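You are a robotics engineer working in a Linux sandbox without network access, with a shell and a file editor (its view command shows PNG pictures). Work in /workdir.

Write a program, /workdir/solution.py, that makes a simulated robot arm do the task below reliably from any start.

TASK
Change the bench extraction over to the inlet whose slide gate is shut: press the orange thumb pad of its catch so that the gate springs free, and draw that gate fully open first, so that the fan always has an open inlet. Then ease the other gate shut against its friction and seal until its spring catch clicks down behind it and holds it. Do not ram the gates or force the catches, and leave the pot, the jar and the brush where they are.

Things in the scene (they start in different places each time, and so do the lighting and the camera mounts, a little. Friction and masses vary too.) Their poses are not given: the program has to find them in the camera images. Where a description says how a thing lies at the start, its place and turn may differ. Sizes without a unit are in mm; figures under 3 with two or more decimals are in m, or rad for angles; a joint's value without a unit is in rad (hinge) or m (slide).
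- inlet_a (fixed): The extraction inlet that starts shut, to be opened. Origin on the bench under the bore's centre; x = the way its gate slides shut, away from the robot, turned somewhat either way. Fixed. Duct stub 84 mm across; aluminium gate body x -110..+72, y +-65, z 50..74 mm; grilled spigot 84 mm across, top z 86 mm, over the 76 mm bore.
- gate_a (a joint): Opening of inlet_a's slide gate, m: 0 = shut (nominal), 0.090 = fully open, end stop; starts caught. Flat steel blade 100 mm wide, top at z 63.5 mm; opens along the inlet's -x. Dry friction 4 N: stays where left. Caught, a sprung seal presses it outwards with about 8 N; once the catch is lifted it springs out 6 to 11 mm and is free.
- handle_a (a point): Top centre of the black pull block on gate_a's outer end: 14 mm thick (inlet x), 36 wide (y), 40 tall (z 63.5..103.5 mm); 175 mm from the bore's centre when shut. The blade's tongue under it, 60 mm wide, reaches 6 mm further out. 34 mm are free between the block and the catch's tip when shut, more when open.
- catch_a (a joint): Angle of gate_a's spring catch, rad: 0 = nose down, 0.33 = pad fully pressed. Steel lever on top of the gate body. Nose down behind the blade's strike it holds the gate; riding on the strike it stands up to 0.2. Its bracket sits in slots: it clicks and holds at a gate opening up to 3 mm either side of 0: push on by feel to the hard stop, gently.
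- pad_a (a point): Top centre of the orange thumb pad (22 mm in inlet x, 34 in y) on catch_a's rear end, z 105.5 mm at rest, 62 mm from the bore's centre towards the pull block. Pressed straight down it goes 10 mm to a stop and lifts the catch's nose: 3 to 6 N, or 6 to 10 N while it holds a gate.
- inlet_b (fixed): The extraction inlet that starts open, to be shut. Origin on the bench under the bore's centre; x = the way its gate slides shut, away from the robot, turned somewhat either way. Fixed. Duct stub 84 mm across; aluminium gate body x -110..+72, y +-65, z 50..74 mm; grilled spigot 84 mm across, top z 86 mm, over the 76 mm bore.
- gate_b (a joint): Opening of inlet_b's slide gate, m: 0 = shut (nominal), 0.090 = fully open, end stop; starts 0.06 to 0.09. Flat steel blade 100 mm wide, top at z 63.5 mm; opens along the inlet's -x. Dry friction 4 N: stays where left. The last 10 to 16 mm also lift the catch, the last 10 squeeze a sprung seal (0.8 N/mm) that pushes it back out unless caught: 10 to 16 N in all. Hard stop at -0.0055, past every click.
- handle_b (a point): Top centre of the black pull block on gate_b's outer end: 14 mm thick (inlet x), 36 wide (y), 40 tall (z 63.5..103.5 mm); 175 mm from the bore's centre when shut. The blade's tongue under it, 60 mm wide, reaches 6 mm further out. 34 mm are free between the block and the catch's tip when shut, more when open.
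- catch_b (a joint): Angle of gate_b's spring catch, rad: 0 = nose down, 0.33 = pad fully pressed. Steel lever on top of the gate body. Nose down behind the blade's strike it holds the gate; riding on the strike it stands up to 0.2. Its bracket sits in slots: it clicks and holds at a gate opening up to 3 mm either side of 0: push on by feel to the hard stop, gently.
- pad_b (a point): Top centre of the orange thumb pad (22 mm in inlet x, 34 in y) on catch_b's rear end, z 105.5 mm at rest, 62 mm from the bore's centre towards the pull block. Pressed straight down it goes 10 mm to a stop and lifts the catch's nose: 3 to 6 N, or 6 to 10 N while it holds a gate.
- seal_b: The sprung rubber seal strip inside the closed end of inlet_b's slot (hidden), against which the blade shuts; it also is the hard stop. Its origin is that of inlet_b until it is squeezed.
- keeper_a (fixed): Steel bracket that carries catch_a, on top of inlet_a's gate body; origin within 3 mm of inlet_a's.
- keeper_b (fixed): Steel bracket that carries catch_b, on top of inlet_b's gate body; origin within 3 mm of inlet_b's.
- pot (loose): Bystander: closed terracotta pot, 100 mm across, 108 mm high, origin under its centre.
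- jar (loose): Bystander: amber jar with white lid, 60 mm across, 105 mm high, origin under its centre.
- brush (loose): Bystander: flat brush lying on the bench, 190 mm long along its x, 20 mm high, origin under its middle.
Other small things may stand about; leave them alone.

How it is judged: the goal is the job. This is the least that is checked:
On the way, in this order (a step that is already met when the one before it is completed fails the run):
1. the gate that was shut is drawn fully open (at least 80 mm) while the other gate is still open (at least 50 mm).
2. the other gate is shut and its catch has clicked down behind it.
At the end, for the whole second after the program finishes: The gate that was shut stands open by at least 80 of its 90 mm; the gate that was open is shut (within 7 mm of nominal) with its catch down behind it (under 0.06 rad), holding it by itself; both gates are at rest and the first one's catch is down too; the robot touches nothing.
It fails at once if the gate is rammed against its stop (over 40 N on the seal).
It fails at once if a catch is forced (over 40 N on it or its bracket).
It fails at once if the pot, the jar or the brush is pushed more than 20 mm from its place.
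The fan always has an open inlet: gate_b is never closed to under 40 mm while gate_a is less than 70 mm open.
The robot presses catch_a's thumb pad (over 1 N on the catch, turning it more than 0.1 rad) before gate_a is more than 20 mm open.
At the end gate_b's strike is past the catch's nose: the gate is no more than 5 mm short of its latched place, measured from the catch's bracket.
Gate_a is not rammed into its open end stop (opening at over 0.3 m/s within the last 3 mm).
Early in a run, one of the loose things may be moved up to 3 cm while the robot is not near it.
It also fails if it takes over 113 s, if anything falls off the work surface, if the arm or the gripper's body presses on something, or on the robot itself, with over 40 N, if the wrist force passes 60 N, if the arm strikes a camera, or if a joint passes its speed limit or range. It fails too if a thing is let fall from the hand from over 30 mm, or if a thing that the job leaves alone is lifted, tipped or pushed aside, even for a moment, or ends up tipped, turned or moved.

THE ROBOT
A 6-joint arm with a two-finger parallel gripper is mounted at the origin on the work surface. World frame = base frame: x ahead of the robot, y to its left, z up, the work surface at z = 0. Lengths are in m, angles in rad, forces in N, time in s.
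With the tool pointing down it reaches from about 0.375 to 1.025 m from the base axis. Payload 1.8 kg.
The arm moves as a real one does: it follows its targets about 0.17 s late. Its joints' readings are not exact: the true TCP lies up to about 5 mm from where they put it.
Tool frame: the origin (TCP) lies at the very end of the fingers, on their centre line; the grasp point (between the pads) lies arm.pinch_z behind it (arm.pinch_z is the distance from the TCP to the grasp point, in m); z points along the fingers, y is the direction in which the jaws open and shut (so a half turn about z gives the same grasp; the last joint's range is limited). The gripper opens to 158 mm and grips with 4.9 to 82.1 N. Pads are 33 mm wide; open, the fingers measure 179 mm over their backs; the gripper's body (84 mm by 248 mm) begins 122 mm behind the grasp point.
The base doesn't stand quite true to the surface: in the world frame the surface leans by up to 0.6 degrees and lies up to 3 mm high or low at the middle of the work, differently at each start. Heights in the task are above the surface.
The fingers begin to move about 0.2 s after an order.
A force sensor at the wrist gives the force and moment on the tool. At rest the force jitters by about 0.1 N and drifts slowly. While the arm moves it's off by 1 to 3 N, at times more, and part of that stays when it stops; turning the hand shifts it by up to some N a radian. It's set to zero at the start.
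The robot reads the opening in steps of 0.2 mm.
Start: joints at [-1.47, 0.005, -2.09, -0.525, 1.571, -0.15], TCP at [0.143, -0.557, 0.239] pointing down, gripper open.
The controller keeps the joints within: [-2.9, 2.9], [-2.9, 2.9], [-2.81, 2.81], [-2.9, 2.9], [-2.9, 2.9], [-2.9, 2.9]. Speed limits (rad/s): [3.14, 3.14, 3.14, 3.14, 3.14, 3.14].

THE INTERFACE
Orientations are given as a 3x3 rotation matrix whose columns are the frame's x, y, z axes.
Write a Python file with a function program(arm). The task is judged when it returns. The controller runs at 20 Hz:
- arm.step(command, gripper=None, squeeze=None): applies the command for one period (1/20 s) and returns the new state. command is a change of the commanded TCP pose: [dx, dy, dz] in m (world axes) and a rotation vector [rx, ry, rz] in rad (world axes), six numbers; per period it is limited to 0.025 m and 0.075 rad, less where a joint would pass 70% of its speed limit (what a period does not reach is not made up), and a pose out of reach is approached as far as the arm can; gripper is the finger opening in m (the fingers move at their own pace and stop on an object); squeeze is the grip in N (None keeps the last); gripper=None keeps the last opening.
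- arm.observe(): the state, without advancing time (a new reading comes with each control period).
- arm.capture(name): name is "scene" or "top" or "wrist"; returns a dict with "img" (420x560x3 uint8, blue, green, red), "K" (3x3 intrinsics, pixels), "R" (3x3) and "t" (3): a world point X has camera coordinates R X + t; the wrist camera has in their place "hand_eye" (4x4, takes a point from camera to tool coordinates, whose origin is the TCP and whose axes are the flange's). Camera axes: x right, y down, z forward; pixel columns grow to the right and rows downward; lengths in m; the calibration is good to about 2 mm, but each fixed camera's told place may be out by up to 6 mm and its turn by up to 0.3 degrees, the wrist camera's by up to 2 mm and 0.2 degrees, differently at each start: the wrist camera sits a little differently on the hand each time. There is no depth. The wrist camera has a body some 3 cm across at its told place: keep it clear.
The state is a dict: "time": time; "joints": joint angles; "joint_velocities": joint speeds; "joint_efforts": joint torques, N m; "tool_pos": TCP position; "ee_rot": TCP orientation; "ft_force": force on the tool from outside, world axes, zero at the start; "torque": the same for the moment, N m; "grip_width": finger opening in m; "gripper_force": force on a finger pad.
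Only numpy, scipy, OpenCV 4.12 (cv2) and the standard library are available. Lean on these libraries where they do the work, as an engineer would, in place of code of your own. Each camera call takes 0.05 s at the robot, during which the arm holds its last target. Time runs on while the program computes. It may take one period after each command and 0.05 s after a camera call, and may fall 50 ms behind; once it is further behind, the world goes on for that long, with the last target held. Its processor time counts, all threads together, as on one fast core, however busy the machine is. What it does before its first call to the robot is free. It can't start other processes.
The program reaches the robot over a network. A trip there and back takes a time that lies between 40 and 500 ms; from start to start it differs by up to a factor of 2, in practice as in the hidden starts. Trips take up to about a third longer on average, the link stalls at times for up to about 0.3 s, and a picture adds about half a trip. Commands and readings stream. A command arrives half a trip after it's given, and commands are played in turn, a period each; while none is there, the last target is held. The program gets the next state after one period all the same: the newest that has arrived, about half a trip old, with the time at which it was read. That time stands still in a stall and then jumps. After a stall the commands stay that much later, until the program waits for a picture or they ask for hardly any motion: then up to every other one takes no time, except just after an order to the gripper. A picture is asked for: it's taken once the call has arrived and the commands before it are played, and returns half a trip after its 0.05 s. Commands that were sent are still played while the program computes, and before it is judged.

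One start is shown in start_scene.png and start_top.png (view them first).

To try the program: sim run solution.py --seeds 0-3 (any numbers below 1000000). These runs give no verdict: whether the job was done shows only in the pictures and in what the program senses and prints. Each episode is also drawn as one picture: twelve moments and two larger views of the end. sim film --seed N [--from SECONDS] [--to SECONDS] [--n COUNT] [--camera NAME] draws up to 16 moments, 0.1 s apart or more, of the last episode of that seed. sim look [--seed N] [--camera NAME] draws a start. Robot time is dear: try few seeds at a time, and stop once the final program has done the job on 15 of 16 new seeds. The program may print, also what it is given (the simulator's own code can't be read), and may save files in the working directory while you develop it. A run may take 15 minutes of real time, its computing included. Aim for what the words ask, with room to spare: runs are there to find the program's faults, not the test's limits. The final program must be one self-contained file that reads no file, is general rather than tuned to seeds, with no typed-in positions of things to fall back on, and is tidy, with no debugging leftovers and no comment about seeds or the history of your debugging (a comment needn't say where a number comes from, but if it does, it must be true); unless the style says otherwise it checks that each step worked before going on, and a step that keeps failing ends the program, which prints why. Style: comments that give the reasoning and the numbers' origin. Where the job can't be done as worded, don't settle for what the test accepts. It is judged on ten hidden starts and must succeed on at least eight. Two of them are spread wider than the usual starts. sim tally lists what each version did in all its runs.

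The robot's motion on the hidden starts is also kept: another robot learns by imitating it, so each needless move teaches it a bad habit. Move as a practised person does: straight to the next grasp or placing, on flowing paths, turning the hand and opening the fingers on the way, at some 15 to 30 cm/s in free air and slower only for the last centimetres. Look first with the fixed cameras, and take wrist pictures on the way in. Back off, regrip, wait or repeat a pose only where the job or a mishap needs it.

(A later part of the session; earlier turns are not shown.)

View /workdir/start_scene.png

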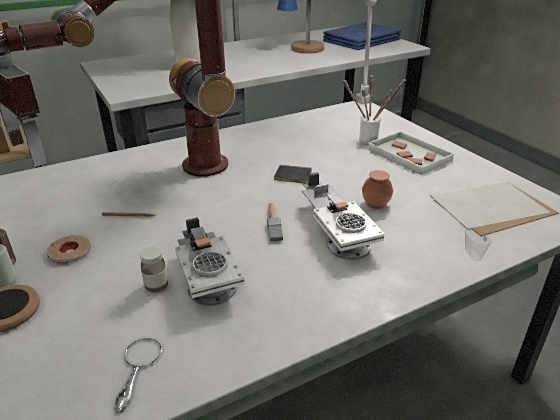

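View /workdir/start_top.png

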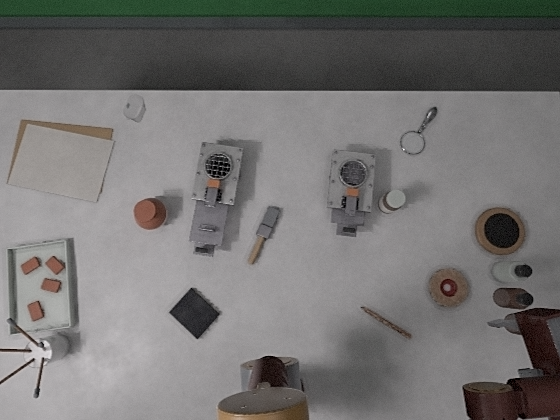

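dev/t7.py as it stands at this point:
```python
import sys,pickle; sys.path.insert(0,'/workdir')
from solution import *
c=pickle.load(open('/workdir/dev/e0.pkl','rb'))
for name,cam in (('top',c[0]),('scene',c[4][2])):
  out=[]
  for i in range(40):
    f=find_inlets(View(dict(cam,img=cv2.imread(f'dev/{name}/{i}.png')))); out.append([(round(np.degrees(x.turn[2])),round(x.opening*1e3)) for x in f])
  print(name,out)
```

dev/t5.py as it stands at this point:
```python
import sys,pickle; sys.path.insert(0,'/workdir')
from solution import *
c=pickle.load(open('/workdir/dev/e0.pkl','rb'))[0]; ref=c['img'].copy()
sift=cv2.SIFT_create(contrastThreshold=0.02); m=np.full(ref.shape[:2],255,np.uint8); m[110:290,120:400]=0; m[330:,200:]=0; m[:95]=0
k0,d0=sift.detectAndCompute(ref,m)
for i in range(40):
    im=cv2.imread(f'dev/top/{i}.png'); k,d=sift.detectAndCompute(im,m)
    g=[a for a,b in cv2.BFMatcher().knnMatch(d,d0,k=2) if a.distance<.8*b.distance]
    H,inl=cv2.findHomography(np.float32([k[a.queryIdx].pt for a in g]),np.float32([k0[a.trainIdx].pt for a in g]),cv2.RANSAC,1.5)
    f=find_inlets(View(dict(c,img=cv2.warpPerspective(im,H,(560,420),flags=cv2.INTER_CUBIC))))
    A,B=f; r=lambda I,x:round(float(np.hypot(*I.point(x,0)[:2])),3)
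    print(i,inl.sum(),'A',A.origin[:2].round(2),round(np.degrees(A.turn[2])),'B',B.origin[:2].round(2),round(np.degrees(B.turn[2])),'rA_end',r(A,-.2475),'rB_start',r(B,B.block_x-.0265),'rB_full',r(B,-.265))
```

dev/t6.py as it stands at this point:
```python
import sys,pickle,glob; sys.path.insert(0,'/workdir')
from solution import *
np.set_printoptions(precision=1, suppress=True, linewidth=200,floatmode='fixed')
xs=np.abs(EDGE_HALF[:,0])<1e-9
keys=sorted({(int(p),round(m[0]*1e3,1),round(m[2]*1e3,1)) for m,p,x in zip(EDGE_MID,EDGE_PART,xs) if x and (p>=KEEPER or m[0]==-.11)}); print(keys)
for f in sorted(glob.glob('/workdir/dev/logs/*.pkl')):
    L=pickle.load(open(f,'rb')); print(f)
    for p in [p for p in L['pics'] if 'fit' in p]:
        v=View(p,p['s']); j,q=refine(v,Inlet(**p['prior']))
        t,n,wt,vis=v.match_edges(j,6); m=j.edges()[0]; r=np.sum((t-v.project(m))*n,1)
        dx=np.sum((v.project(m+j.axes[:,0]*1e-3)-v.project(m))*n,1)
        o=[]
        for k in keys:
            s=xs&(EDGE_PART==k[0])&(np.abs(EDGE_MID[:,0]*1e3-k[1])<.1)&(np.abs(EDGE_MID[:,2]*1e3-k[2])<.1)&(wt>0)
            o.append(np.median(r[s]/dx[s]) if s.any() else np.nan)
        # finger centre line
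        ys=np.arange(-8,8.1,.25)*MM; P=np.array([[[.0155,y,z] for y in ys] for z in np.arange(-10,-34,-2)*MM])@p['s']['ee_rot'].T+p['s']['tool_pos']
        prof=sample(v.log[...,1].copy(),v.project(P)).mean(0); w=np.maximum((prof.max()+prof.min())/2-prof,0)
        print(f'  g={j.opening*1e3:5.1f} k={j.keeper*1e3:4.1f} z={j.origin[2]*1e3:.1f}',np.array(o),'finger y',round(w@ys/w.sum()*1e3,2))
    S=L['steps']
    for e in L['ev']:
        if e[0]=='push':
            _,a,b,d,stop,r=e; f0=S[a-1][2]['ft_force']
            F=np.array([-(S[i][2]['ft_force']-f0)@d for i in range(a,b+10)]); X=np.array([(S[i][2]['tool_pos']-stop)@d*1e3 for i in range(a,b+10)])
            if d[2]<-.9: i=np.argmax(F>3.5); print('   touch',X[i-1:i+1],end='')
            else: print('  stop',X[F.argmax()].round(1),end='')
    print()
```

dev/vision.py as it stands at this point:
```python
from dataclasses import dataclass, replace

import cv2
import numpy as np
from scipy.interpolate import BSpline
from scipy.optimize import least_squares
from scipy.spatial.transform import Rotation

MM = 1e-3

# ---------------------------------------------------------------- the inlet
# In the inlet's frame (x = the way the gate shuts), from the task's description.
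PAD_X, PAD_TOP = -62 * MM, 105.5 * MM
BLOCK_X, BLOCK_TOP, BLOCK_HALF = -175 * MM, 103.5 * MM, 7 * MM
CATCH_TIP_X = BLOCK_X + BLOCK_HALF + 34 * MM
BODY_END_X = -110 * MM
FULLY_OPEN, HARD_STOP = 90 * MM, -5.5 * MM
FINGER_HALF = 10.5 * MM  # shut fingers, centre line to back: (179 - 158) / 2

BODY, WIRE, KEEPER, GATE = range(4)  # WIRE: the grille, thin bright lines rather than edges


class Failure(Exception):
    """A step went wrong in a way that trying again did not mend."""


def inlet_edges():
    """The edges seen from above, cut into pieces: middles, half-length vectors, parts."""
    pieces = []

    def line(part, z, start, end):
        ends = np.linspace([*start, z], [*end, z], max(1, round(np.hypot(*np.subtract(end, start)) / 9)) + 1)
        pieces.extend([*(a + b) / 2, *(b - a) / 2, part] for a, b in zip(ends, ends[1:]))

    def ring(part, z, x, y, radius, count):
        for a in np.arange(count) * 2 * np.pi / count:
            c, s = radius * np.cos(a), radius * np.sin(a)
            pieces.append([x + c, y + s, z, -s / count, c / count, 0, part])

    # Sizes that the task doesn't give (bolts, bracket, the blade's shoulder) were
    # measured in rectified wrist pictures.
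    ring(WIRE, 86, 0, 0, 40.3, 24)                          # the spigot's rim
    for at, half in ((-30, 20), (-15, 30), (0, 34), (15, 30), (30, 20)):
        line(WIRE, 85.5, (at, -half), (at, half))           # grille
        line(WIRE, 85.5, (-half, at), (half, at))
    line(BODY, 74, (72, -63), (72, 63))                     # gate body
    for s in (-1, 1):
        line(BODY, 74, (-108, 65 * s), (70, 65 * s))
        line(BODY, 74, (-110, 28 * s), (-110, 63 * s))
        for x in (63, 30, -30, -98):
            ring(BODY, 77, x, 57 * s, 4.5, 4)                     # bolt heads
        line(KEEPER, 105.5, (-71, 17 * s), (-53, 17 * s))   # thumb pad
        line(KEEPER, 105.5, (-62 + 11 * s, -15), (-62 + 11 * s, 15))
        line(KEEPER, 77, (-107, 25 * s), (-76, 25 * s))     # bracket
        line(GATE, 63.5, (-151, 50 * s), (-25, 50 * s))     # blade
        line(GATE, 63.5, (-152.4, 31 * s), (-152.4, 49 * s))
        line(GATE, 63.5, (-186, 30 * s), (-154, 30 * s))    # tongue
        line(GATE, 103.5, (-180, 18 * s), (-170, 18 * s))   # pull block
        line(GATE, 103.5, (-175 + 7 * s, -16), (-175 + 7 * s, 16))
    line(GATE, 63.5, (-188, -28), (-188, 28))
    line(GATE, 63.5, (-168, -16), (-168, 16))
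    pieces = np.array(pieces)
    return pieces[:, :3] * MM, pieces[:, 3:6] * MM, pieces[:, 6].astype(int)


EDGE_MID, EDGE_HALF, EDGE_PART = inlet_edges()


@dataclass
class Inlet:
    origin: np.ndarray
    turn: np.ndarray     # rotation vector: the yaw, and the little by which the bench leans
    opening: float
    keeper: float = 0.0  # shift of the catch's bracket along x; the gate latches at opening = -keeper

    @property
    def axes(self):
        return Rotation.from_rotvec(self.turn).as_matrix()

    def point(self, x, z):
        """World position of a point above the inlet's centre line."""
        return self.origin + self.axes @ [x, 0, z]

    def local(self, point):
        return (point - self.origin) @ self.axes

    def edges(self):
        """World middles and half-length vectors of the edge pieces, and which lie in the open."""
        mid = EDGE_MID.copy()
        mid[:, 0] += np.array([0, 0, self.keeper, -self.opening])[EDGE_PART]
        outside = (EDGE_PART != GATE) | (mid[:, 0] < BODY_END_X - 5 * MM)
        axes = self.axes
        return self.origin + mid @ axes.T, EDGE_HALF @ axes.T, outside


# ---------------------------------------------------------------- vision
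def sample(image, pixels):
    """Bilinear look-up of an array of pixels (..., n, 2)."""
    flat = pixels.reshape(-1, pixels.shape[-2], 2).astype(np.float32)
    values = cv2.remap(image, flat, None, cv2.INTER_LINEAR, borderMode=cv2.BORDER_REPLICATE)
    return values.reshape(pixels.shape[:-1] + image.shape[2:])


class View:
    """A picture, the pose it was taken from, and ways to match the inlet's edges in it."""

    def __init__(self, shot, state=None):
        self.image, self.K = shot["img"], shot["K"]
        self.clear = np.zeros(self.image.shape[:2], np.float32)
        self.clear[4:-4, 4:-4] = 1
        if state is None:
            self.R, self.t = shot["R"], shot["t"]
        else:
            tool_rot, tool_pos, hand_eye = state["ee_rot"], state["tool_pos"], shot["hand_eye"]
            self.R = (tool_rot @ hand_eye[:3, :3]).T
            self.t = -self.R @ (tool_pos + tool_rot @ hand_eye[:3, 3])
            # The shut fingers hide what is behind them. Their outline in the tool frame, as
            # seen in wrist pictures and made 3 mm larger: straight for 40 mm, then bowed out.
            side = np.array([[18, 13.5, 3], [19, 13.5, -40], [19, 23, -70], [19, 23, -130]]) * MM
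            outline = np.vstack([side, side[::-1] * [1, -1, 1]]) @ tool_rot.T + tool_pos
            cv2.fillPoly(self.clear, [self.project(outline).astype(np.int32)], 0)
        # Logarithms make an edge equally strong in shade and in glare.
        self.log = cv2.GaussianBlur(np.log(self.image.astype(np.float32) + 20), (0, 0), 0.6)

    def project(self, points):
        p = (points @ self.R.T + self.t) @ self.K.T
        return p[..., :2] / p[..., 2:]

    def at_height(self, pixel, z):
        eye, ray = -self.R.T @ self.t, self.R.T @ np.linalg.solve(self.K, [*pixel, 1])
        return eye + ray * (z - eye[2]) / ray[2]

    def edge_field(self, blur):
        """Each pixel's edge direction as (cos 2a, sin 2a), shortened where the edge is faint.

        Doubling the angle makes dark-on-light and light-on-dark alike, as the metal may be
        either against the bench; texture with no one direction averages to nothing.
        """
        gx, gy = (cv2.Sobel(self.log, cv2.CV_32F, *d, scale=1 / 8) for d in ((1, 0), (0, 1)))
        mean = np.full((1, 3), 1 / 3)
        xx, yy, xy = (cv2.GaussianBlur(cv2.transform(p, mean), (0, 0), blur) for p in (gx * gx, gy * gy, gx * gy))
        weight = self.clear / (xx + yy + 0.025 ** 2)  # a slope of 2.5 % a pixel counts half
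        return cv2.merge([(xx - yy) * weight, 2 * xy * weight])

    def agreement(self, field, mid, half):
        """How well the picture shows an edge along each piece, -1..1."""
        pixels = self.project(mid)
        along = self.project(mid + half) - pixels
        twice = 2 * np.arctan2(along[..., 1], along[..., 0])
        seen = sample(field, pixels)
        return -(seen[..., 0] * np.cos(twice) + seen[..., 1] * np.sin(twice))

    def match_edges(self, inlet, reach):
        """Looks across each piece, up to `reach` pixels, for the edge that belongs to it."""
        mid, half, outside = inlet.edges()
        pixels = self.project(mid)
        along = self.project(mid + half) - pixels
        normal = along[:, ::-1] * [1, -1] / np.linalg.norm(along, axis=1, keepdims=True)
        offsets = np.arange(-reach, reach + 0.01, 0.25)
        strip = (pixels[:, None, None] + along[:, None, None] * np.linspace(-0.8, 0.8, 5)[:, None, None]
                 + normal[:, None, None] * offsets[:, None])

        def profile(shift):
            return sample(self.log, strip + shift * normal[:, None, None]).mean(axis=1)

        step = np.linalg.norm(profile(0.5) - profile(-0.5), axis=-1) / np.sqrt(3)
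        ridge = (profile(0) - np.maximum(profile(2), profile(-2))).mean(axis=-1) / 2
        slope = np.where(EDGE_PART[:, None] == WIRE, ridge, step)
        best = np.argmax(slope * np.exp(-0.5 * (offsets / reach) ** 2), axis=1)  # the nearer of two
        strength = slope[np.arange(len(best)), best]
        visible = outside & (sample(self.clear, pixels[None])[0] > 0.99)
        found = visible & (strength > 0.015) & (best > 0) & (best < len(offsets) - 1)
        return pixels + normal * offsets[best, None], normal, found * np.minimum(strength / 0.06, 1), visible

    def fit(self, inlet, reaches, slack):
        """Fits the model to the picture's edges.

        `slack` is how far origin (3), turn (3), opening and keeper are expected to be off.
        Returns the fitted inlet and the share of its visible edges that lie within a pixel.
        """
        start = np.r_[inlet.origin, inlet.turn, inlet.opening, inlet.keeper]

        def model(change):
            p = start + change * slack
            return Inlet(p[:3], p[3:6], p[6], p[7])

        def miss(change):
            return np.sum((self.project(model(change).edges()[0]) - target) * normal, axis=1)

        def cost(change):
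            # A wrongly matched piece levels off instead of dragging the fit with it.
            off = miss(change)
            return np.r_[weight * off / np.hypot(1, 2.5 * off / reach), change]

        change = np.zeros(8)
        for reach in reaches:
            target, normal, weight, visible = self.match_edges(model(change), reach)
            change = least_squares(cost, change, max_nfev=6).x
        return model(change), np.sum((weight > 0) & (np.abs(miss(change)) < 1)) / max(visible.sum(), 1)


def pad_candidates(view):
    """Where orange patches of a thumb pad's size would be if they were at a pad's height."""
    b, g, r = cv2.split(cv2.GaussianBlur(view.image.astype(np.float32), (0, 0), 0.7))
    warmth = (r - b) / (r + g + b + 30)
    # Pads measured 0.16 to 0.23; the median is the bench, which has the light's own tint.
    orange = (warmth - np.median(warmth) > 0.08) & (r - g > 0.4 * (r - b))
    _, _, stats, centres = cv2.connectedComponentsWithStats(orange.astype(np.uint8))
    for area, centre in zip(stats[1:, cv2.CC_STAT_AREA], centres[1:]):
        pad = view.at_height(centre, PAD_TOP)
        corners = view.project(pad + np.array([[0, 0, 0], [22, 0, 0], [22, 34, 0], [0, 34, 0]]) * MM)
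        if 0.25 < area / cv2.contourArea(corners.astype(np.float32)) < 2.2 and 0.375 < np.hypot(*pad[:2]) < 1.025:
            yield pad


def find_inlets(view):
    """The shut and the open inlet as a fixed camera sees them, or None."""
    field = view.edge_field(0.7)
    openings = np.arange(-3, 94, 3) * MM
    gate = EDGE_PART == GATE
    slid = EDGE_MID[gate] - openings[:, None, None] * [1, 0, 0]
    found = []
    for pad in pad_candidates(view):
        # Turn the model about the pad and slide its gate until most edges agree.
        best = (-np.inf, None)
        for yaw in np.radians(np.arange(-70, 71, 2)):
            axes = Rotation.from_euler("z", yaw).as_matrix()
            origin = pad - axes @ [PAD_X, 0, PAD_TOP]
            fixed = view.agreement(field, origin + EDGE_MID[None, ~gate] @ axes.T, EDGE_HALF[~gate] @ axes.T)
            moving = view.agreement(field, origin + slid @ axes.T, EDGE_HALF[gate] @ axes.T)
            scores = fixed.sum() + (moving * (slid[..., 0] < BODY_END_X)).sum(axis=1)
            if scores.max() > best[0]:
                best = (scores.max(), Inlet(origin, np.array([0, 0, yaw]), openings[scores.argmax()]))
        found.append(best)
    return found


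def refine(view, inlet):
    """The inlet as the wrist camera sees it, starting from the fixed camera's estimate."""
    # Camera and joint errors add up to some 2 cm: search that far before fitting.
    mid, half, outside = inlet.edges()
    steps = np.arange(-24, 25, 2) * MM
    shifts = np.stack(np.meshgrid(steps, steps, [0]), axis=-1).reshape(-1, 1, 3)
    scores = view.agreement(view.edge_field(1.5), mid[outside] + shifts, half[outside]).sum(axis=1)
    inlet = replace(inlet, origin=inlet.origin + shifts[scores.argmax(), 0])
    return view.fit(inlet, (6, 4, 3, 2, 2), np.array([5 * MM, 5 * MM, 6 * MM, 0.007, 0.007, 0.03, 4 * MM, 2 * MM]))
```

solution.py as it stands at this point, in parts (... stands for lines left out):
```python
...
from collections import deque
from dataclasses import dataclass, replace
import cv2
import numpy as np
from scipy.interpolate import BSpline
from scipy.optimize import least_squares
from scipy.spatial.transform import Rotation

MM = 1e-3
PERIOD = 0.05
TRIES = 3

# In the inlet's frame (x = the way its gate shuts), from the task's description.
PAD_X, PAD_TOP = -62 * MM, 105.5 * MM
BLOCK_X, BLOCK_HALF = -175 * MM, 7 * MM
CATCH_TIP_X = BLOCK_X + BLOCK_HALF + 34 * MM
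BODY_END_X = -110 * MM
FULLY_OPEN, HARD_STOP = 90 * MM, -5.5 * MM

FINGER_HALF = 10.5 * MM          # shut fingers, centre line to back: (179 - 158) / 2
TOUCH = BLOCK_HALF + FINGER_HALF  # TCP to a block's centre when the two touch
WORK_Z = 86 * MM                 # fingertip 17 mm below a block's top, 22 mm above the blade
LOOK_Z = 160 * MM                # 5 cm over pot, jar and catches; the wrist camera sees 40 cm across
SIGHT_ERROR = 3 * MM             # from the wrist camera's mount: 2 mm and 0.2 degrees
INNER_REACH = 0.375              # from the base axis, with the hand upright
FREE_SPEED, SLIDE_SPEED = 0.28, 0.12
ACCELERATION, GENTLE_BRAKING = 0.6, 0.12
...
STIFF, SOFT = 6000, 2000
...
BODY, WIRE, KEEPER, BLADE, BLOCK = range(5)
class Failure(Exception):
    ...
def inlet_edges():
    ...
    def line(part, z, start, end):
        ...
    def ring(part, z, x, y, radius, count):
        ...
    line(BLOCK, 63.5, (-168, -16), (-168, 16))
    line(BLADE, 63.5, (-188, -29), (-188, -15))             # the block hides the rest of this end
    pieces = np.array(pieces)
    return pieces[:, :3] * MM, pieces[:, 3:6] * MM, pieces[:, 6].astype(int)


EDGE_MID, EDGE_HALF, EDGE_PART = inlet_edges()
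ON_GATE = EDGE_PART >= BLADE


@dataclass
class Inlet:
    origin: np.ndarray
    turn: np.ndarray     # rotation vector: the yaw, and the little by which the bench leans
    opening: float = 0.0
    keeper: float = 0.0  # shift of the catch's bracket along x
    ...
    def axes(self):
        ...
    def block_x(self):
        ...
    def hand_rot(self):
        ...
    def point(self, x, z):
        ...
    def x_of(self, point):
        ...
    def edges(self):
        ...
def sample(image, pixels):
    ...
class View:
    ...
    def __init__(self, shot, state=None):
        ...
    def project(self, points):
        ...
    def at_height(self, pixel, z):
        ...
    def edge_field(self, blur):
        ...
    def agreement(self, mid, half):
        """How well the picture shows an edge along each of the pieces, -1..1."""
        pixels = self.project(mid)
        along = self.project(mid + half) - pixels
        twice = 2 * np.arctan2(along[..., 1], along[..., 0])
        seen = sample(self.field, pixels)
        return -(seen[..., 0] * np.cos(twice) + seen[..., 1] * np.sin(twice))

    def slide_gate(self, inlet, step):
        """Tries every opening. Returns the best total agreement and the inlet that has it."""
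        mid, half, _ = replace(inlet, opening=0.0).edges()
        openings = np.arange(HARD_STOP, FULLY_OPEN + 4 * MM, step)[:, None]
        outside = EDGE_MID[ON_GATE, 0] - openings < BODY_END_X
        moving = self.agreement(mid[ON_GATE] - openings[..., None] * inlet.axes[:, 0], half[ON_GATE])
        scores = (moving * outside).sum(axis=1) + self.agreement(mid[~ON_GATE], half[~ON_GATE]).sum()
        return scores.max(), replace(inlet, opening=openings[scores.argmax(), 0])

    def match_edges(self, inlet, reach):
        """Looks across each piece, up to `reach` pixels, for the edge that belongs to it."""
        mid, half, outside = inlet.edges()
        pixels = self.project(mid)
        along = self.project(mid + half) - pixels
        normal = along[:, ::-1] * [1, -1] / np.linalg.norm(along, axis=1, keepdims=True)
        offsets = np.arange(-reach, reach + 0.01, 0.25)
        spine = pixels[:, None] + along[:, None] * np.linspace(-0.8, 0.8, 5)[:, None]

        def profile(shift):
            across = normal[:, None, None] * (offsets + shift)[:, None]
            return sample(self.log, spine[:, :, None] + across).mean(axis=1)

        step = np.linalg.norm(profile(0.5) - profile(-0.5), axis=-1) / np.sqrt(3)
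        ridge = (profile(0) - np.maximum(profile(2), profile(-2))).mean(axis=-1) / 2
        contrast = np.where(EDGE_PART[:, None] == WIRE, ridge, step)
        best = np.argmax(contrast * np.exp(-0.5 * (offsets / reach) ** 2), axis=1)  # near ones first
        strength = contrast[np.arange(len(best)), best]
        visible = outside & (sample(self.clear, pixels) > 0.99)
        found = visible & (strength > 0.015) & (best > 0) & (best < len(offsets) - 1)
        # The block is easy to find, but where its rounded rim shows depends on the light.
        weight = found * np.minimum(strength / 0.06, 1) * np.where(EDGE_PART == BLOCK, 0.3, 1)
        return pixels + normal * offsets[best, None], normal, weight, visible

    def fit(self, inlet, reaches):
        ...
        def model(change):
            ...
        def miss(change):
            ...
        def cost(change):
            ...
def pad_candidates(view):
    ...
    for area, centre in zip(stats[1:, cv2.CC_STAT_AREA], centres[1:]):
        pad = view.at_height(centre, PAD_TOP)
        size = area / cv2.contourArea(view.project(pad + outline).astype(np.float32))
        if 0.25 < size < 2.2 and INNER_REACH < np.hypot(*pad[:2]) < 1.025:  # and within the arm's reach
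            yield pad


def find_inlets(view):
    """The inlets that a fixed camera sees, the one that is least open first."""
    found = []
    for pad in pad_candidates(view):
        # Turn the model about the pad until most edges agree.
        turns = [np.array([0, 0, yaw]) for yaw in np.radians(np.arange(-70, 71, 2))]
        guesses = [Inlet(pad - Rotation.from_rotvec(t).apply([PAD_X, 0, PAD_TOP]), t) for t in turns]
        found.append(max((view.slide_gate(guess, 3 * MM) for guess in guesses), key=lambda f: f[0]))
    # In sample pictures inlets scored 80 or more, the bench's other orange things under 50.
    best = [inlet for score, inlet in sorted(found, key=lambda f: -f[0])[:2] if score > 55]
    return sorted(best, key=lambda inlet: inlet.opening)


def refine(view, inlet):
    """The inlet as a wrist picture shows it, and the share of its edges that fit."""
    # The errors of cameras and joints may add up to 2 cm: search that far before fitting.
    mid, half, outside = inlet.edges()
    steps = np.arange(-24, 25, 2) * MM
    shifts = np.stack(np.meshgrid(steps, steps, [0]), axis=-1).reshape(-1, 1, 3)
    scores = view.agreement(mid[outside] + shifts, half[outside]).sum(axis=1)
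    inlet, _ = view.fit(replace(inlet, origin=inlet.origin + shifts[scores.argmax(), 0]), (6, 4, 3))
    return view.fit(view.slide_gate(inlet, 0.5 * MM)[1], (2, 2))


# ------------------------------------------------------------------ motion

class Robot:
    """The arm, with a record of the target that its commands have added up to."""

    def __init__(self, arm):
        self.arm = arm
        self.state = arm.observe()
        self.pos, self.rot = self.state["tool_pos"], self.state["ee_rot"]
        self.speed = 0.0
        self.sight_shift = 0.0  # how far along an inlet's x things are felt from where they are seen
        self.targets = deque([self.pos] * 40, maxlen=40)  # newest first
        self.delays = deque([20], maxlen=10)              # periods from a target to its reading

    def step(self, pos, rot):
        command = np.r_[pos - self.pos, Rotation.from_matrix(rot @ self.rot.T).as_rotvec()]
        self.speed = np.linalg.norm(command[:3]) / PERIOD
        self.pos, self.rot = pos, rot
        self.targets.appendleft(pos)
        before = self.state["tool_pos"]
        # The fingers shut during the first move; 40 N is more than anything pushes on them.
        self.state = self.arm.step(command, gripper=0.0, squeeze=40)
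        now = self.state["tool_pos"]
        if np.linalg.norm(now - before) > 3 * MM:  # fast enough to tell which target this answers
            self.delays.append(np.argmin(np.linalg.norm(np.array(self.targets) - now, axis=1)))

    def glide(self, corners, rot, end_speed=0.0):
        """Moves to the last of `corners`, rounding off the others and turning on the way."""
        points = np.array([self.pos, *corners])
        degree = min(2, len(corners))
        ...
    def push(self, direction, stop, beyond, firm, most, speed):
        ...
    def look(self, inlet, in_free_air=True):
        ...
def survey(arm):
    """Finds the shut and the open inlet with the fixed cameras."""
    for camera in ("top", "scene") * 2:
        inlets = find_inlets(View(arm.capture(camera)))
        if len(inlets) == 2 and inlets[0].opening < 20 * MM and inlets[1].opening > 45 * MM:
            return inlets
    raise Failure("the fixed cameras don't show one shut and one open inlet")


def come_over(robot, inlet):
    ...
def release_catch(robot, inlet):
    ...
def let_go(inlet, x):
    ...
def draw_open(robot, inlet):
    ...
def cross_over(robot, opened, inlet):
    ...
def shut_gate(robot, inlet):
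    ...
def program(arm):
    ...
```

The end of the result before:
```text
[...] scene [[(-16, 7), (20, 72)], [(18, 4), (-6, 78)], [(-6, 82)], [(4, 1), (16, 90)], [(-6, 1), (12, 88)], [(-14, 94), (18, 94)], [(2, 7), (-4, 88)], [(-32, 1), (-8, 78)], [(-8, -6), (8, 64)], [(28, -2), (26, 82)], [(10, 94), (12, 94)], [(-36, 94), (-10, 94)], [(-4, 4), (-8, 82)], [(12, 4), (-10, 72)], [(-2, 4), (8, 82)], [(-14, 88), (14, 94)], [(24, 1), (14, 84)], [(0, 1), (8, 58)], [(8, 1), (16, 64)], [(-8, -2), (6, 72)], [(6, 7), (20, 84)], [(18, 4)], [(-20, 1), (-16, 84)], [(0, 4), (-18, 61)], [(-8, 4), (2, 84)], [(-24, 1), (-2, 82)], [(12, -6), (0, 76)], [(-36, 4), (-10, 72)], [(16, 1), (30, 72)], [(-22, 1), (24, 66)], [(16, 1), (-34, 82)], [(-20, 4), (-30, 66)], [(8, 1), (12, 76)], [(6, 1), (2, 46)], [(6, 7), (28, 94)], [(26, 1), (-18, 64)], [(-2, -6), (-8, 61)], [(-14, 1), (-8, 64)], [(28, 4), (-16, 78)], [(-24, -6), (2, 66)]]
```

```bash
cd /workdir; sed -i 's/for camera in ("top", "scene") \* 2:/for camera in ("top", "top", "scene"):/' solution.py
for s in $(seq 40 139); do f=$(sim look --seed $s --camera top | cut -d' ' -f2); mv $f dev/top/$s.png; done
cat > dev/t8.py <<'E'
import sys,pickle,glob; sys.path.insert(0,'/workdir')
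from solution import *
cam=pickle.load(open('/workdir/dev/e0.pkl','rb'))[0]
rows=[]
for i in range(140):
    v=View(dict(cam,img=cv2.imread(f'dev/top/{i}.png'))); f=find_inlets(v)
    if len(f)!=2 or f[0].opening>.02 or f[1].opening<.045: print('BAD',i,f); continue
    im=cv2.GaussianBlur(v.image.astype(np.float32),(0,0),.7); w=(im[...,2]-im[...,0])/(im.sum(2)+30); w-=np.median(w)
    for I in f:
        u=v.project(I.point(PAD_X,PAD_TOP)).round().astype(int)
        rows.append([i,v.slide_gate(I,.003)[0],np.median(w[u[1]-2:u[1]+3,u[0]-3:u[0]+4]),I.opening*1e3,np.degrees(I.turn[2]),*I.origin[:2]])
R=np.array(rows); np.set_printoptions(precision=2,suppress=True); print(R.min(0),R.max(0)); print(R[np.argsort(R[:,1])[:4]]); print(R[np.argsort(R[:,2])[:6]])
rng=np.random.default_rng(0)
for f in sorted(glob.glob('/workdir/dev/logs/*.pkl')):
    L=pickle.load(open(f,'rb'))
    for n,p in enumerate([p for p in L['pics'] if 'fit' in p]):
        if n not in(0,2): continue
        v=View(p,p['s']); j,q=refine(v,Inlet(**p['prior'])); out=[]
        for k in range(25):
            t=np.array([0,0,j.turn[2]+rng.uniform(-.05,.05)]); I=Inlet(j.origin*0,t,j.opening+rng.uniform(-.007,.005))
            I.origin=j.point(PAD_X,0)-I.point(PAD_X,0)+rng.uniform(-1,1,3)*[.018,.018,.01]
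            a,qa=refine(v,I); out.append([np.linalg.norm(a.point(a.block_x,.1)-j.point(j.block_x,.1))*1e3,np.linalg.norm(a.point(-.17,.1)-j.point(-.17,.1))*1e3,qa])
        o=np.array(out); bad=o[:,:2].max(1)>2; print(f[-10:],n,round(q,2),'max ok err',o[~bad,:2].max(0),'bad',o[bad].tolist() and o[bad].round(2).tolist())
E
python3 dev/t8.py
```

```text
BAD 139 [Inlet(origin=array([ 6.55658701e-01, -1.46843034e-01, -5.55111512e-17]), turn=array([0.       , 0.       , 0.2443461]), opening=np.float64(0.0635), keeper=0.0), Inlet(origin=array([ 6.31728704e-01,  1.21369858e-01, -6.93889390e-17]), turn=array([0.        , 0.        , 0.03490659]), opening=np.float64(0.06949999999999999), keeper=0.0)]
[  0.    73.12   0.11  -5.5  -36.     0.59  -0.33] [138.   144.63   0.21  93.5   32.     0.74   0.3 ]
[[ 90.    73.12   0.16  -2.5  -22.     0.61   0.08]
 [ 27.    76.01   0.18   0.5  -36.     0.66  -0.29]
 [131.    81.18   0.19  -2.5  -14.     0.63   0.24]
 [ 31.    83.4    0.19  -2.5  -22.     0.64  -0.19]]
[[ 39.   127.21   0.11  -2.5  -26.     0.64  -0.29]
 [138.   107.45   0.11  -2.5   32.     0.68   0.29]
 [ 21.   119.84   0.11   3.5   16.     0.65   0.28]
 [122.   112.67   0.12  -2.5   -2.     0.7    0.1 ]
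 [ 25.   137.83   0.12  75.5    2.     0.67  -0.28]
 [ 71.    86.33   0.12  -2.5   10.     0.64   0.05]]
/18708.pkl 0 0.86 max ok err [0.18 0.14] bad []
/18708.pkl 2 0.91 max ok err [0.33 0.25] bad [[0.47, 8.11, 0.74]]
/24353.pkl 0 0.9 max ok err [0.19 0.13] bad []
/24353.pkl 2 0.9 max ok err [0.26 0.29] bad [[0.28, 5.9, 0.82]]
/39338.pkl 0 0.89 max ok err [0.73 0.69] bad []
/39338.pkl 2 0.83 max ok err [0.73 0.9 ] bad [[6.88, 8.28, 0.61], [6.18, 12.77, 0.62], [6.68, 11.35, 0.49], [5.94, 7.26, 0.68], [0.37, 8.79, 0.73], [6.04, 10.08, 0.65], [18.26, 19.9, 0.64], [18.83, 21.13, 0.74], [6.41, 8.23, 0.56]]
/46990.pkl 0 0.88 max ok err [0.28 0.26] bad []
/46990.pkl 2 0.87 max ok err [0.69 0.24] bad []
s/6324.pkl 0 0.88 max ok err [0.95 0.21] bad []
s/6324.pkl 2 0.85 max ok err [0.37 0.3 ] bad [[1.95, 3.24, 0.7]]
/68996.pkl 0 0.94 max ok err [0.32 0.24] bad []
/68996.pkl 2 0.77 max ok err [1.26 0.43] bad [[0.67, 3.57, 0.67]]
```

```bash
cd /workdir; python3 -c "
import cv2,numpy as np
cv2.imwrite('dev/z.png',np.vstack([cv2.resize(cv2.imread(f'dev/top/{i}.png')[130:290,170:400],None,fx=4,fy=4,interpolation=cv2.INTER_CUBIC) for i in (139,90)]))"
cat > dev/t9.py <<'E'
import sys,pickle,glob; sys.path.insert(0,'/workdir')
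from solution import *
np.set_printoptions(precision=0,suppress=True,linewidth=200)
cam=pickle.load(open('/workdir/dev/e0.pkl','rb'))[0]
def scores(v,inlet,op):
    mid, half, _ = replace(inlet, opening=0.0).edges()
    outside = EDGE_MID[ON_GATE, 0] - op[:,None] < BODY_END_X
    mv=v.agreement(mid[ON_GATE] - op[:,None,None] * inlet.axes[:, 0], half[ON_GATE])*outside
    side=(np.abs(EDGE_MID[ON_GATE,1])>.049)
    return mv[:,side].sum(1),mv[:,~side&(EDGE_PART[ON_GATE]==BLADE)].sum(1),mv[:,EDGE_PART[ON_GATE]==BLOCK].sum(1)
v=View(dict(cam,img=cv2.imread('dev/top/139.png')));op=np.arange(-5.5,94,3)*MM
for I in find_inlets(v):
    print(I);print(op*1e3)
    for s in scores(v,I,op): print(s)
E
python3 dev/t9.py
```

View /workdir/dev/z.png

```text
Inlet(origin=array([ 1., -0., -0.]), turn=array([0., 0., 0.]), opening=np.float64(0.0635), keeper=0.0)
[-6. -2.  0.  4.  7. 10. 12. 16. 18. 22. 24. 28. 30. 34. 36. 40. 42. 46. 48. 52. 54. 58. 60. 64. 66. 70. 72. 76. 78. 82. 84. 88. 90. 94.]
[ 5.  6.  7.  7.  7.  8.  9.  9. 10. 10. 10. 11. 12. 12. 13. 13. 13. 14. 14. 14. 15. 16. 15. 16. 17. 16. 17. 17. 17. 17. 18. 17. 17. 17.]
[-0. -1. -1. -2. -1. -1. -0. -0. -1. -0. -0. -1. -1. -1. -1.  0.  1.  0.  0.  0.  1.  3.  5.  6.  6.  4.  2.  2.  2.  2.  2.  1.  1.  2.]
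[ 6.  7.  9.  9.  8.  7.  6.  7.  6.  3.  0.  1.  2.  1.  0. -1. -0.  3.  5.  5.  4.  6.  8.  9.  9.  7.  4.  5.  5.  6.  7.  6.  3.  0.]
Inlet(origin=array([ 1.,  0., -0.]), turn=array([0., 0., 0.]), opening=np.float64(0.06949999999999999), keeper=0.0)
[-6. -2.  0.  4.  7. 10. 12. 16. 18. 22. 24. 28. 30. 34. 36. 40. 42. 46. 48. 52. 54. 58. 60. 64. 66. 70. 72. 76. 78. 82. 84. 88. 90. 94.]
[ 3.  3.  2.  3.  3.  2.  3.  4.  3.  4.  4.  3.  4.  4.  3.  4.  5.  5.  6.  7.  6.  8.  9.  8.  9. 10.  9. 10. 10.  9. 10. 10. 10. 10.]
[ 1.  4.  5.  4.  2.  2.  2.  2.  1.  1.  0. -0. -1. -1. -1. -2. -2. -1. -1. -0.  0.  1.  2.  4.  6.  7.  7.  5.  3.  3.  2.  2.  2.  1.]
[ 0.  3.  4.  4.  4.  3.  4.  4.  4.  6.  6.  4.  1.  0.  1.  1.  0. -0.  0.  1.  1.  0.  0.  0.  0.  0.  1.  0. -1. -1. -0. -0. -1. -0.]
```

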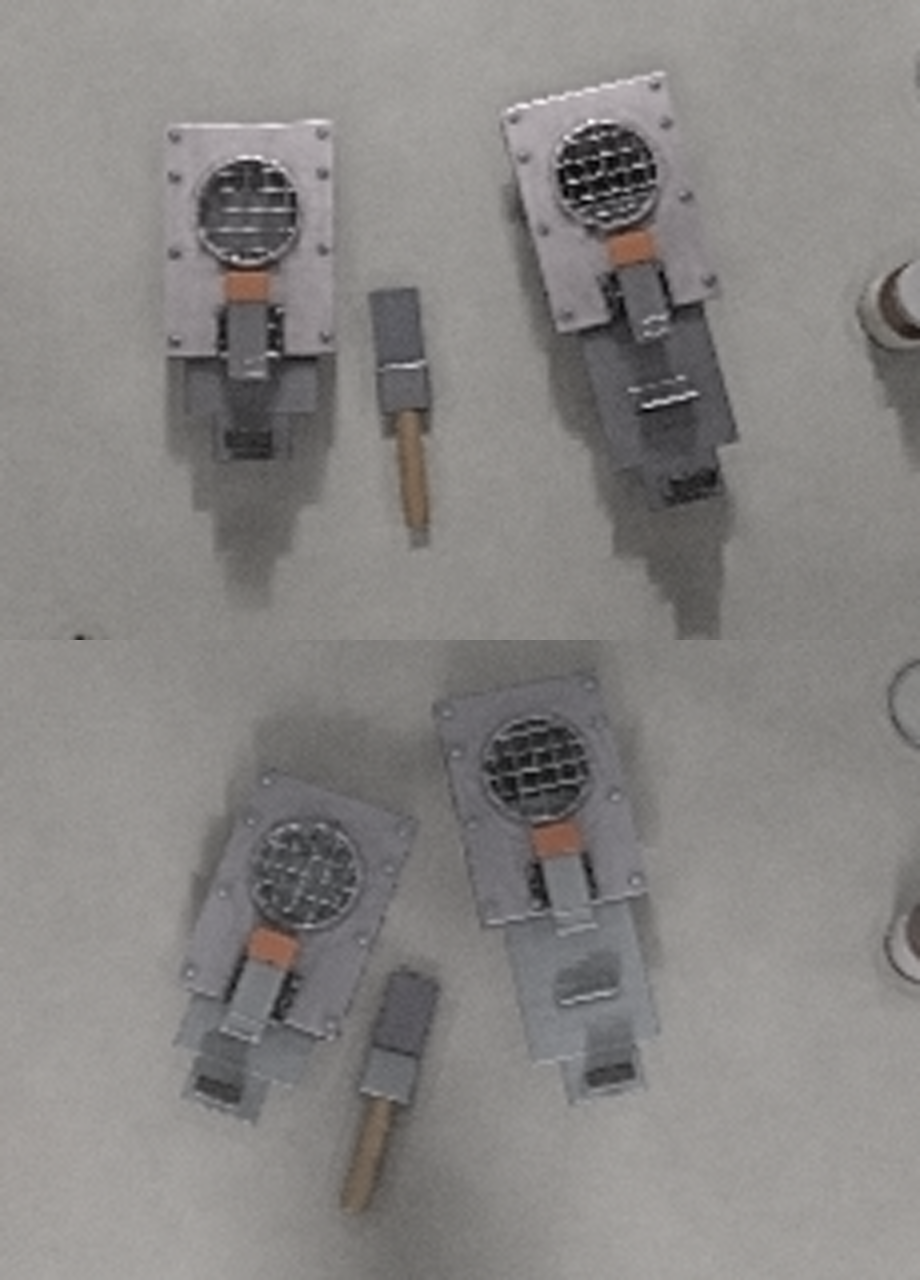

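```bash
cd /workdir; python3 - <<'E'
s=open('solution.py').read()
def rep(a,b,n=1):
    global s
    assert s.count(a)==n,(a,s.count(a)); s=s.replace(a,b)
def between(a,b,new):
    global s
    i=s.index(a); j=s.index(b,i); s=s[:i]+new+s[j:]
rep("ON_GATE = EDGE_PART >= BLADE\n","ON_GATE = EDGE_PART >= BLADE\nGATE_END = ON_GATE & (np.abs(EDGE_MID[:, 1]) < 49 * MM)  # all but the blade's long sides\n")
rep("BLOCK_X, BLOCK_HALF = -175 * MM, 7 * MM","BLOCK_X, BLOCK_TOP, BLOCK_HALF = -175 * MM, 103.5 * MM, 7 * MM")
between("    def slide_gate(","    def match_edges(",'''    def gate_scores(self, inlet, openings):
        """How well the edges at the gate's outer end agree, for each of the openings."""
        mid, half, _ = replace(inlet, opening=0.0).edges()
        slid = mid[GATE_END] - openings[:, None, None] * inlet.axes[:, 0]
        return self.agreement(slid, half[GATE_END]).sum(axis=1)

    def block_darkness(self, inlet, openings):
        """How much darker than its surroundings the pull block's top is, for each of the openings."""
        def brightness(spots):
            local = np.array([[x * MM + BLOCK_X, y * MM, BLOCK_TOP] for x, y in spots])
            points = inlet.origin + (local - openings[:, None, None] * [1, 0, 0]) @ inlet.axes.T
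            return np.median(sample(self.log, self.project(points)).mean(axis=-1), axis=1)

        return (brightness([(x, y) for x in (-16, 16) for y in (-10, 10)] + [(0, -28), (0, 28)])
                - brightness([(x, y) for x in (-3, 3) for y in (-12, 0, 12)]))

''')
between("def find_inlets","# ------------------------------------------------------------------ motion",'''def find_inlets(view):
    """The shut and the open inlet as a fixed camera sees them, or None."""
    turns = Rotation.from_euler("z", np.arange(-70, 70.5, 1), degrees=True)
    axes = turns.as_matrix().transpose(0, 2, 1)
    mid, half = (EDGE_MID[~ON_GATE] - [PAD_X, 0, PAD_TOP]) @ axes, EDGE_HALF[~ON_GATE] @ axes
    found = []
    for pad in pad_candidates(view):
        # Turn the model about the pad until most edges agree.
        scores = view.agreement(pad + mid, half).sum(axis=1)
        turn = turns[int(scores.argmax())]
        found.append((scores.max(), Inlet(pad - turn.apply([PAD_X, 0, PAD_TOP]), turn.as_rotvec())))
    found.sort(key=lambda f: -f[0])
    SC.append([f[0] for f in found[:3]])
    # In sample pictures inlets scored over 55, the bench's other orange things under 40.
    if len(found) < 2 or found[1][0] < 42:
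        return None

    def best_opening(inlet, least, most):
        # A gate's shadow can have the very outline of a gate, but it has no black block.
        openings = np.arange(least, most + 0.5, 1) * MM
        scores = view.gate_scores(inlet, openings) + 40 * view.block_darkness(inlet, openings)
        return scores.max(), replace(inlet, opening=openings[scores.argmax()])

    # One is shut and one open: take the way round that fits better.
    one, other = found[0][1], found[1][1]
    ways = [(best_opening(a, -4, 4), best_opening(b, 56, 92)) for a, b in ((one, other), (other, one))]
    SW.append([[x[0] for x in w] for w in ways])
    shut, opened = max(ways, key=lambda way: way[0][0] + way[1][0])
    return shut[1], opened[1]

SC=[];SW=[]
def refine(view, inlet):
    """The inlet as a wrist picture shows it, and the share of its edges that fit."""
    openings = np.arange(HARD_STOP, FULLY_OPEN + 4 * MM, 0.5 * MM)
    # The errors of cameras and joints may add up to 2 cm, so the search begins that wide. The
    # first fit puts turn and height right, after which a second search is sharper.
    for xs, ys, reaches in ((np.arange(-24, 25, 2), np.arange(-24, 25, 2), (6, 4, 3)),
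                            (np.arange(-20, 21, 1), np.arange(-2, 3, 1), (3, 2, 2))):
        mid, half, outside = inlet.edges()
        use = outside & ~GATE_END
        shifts = np.stack(np.meshgrid(xs, ys, [0]), axis=-1).reshape(-1, 1, 3) * MM @ inlet.axes.T
        scores = view.agreement(mid[use] + shifts, half[use]).sum(axis=1)
        inlet = replace(inlet, origin=inlet.origin + shifts[scores.argmax(), 0])
        inlet.opening = openings[view.gate_scores(inlet, openings).argmax()]
        inlet, quality = view.fit(inlet, reaches)
    return inlet, quality


''')
rep("""        if len(inlets) == 2 and inlets[0].opening < 20 * MM and inlets[1].opening > 45 * MM:
""","        if inlets:\n")
open('solution.py','w').write(s)
E
cat > dev/t8.py <<'E'
import sys,pickle,glob,time; sys.path.insert(0,'/workdir')
from solution import *
import solution
np.set_printoptions(precision=2,suppress=True,linewidth=200)
cam=pickle.load(open('/workdir/dev/e0.pkl','rb'))[0]
if 'top' in sys.argv:
  R=[]
  for i in range(140):
    t=time.process_time(); f=find_inlets(View(dict(cam,img=cv2.imread(f'dev/top/{i}.png')))); R.append(f[1].opening*1e3 if f else -1)
  print(time.process_time()-t, np.array(R))
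  S=np.array(SC); print('2nd',np.sort(S[:,1])[:6],'3rd',np.sort(S[:,2])[-6:])
  W=np.array(SW); d=abs(W[:,0].sum(1)-W[:,1].sum(1)); print('margin',np.sort(d)[:8],np.argsort(d)[:8],W[139], 'winner min',np.sort([w[w.sum(1).argmax()].min() for w in W])[:6])
rng=np.random.default_rng(0)
for f in sorted(glob.glob('/workdir/dev/logs/*.pkl')):
    L=pickle.load(open(f,'rb')); AB=find_inlets(View(L['pics'][0]))
    for n,p in enumerate([p for p in L['pics'] if 'fit' in p]):
        v=View(p,p['s']); t=time.process_time(); j,q=refine(v,Inlet(**p['prior'])); t=time.process_time()-t; out=[]
        if n not in(0,2): print('     ',n,round(q,2),round(j.opening*1e3,1),round(j.keeper*1e3,1)); continue
        for k in range(25):
            t_=np.array([0,0,j.turn[2]+rng.uniform(-.05,.05)]); I=Inlet(j.origin*0,t_,j.opening+rng.uniform(-.007,.005))
            I.origin=j.point(PAD_X,0)-I.point(PAD_X,0)+rng.uniform(-1,1,3)*[.018,.018,.01]
            a,qa=refine(v,I); out.append([np.linalg.norm(a.point(a.block_x,.1)-j.point(j.block_x,.1))*1e3,np.linalg.norm(a.point(-.17,.1)-j.point(-.17,.1))*1e3,qa])
        T=AB[n//2]
        o=np.array(out); bad=o[:,:2].max(1)>2; print(f[-10:],n,round(q,2),round(j.opening*1e3,1),round(t,2),'top err',round(np.degrees(T.turn[2]-j.turn[2]),1),round((T.opening-j.opening)*1e3,1),(T.origin-j.origin)*1e3,'max ok err',o[~bad,:2].max(0),'bad',o[bad].round(2).tolist())
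E
OMP_NUM_THREADS=1 python3 dev/t8.py top
```

```text
0.04183899499999999 [69. 69. 75. 89. 66. 83. 80. 76. 68. 76. 85. 80. 70. 65. 77. 85. 84. 57. 60. 76. 81. 86. 86. 67. 81. 75. 67. 73. 70. 70. 88. 62. 79. 79. 86. 65. 69. 63. 77. 73. 68. 90. 67. 60. 62. 75. 83. 78. 72.
 76. 92. 87. 60. 85. 68. 83. 89. 82. 76. 63. 77. 74. 67. 72. 77. 91. 67. 82. 61. 89. 67. 64. 80. 64. 64. 84. 59. 83. 70. 62. 69. 77. 78. 72. 81. 63. 76. 76. 70. 70. 65. 70. 82. 85. 74. 85. 74. 88.
 87. 69. 75. 78. 87. 62. 77. 77. 61. 82. 66. 85. 78. 81. 79. 78. 92. 83. 72. 84. 79. 71. 65. 79. 73. 80. 77. 60. 66. 72. 67. 76. 70. 62. 65. 70. 60. 65. 77. 74. 64. 65.]
2nd [52.19 55.25 55.94 59.28 62.52 62.91] 3rd [26.89 27.04 27.4  27.76 28.81 30.36]
margin [32.68 36.2  36.41 45.07 46.78 48.43 49.38 50.76] [ 79 138 121  85  36  42 139 115] [[ 3.04 12.13]
 [25.89 38.66]] winner min [19.38 19.65 21.02 24.95 25.27 25.89]
/18708.pkl 0 0.85 2.4 0.07 top err -0.3 0.6 [10.7   7.33  6.26] max ok err [0.21 0.17] bad []
      1 0.87 6.8 4.0
/18708.pkl 2 0.91 82.3 0.07 top err -1.1 5.7 [12.69  3.72  5.42] max ok err [0.36 0.33] bad []
      3 0.82 -2.1 2.9
/24353.pkl 0 0.9 1.4 0.07 top err 0.3 2.6 [ 7.53 -7.87  5.41] max ok err [0.39 0.33] bad []
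      1 0.88 7.6 0.8
/24353.pkl 2 0.91 71.6 0.07 top err 0.3 4.4 [11.37 -5.14  3.91] max ok err [0.33 0.37] bad []
      3 0.94 -0.5 2.1
/39338.pkl 0 0.88 -0.1 0.08 top err 0.3 0.1 [-6.17 -2.75  5.96] max ok err [0.53 0.49] bad []
      1 0.88 6.3 0.8
/39338.pkl 2 0.84 84.6 0.08 top err -1.7 3.4 [-3.69 -2.64  7.53] max ok err [1.56 1.6 ] bad [[6.39, 8.78, 0.49], [7.71, 9.49, 0.54], [19.27, 21.37, 0.78], [19.19, 21.47, 0.74], [6.1, 7.19, 0.61]]
      3 0.9 -1.0 2.4
/46990.pkl 0 0.87 1.4 0.08 top err 1.1 0.6 [6.79 1.32 5.  ] max ok err [0.23 0.18] bad []
      1 0.83 7.6 1.5
/46990.pkl 2 0.89 73.2 0.09 top err -0.1 -3.2 [ 5.14 -1.51  3.64] max ok err [0.35 0.24] bad []
      3 0.97 3.2 -1.9
s/6324.pkl 0 0.9 1.3 0.07 top err 0.5 -0.3 [ 6.17 -4.28  2.26] max ok err [0.33 0.27] bad []
      1 0.89 7.7 4.3
s/6324.pkl 2 0.84 65.8 0.07 top err -0.2 2.2 [ 9.91 -1.34  3.76] max ok err [0.37 0.29] bad []
      3 0.93 -1.4 2.7
/68996.pkl 0 0.93 3.5 0.08 top err 0.6 -4.5 [-7.37  4.38  2.5 ] max ok err [0.22 0.19] bad []
      1 0.85 7.5 3.4
/68996.pkl 2 0.78 62.8 0.08 top err 0.4 -5.8 [-7.38  5.72  5.39] max ok err [0.63 0.4 ] bad []
      3 0.94 3.3 -2.4
```

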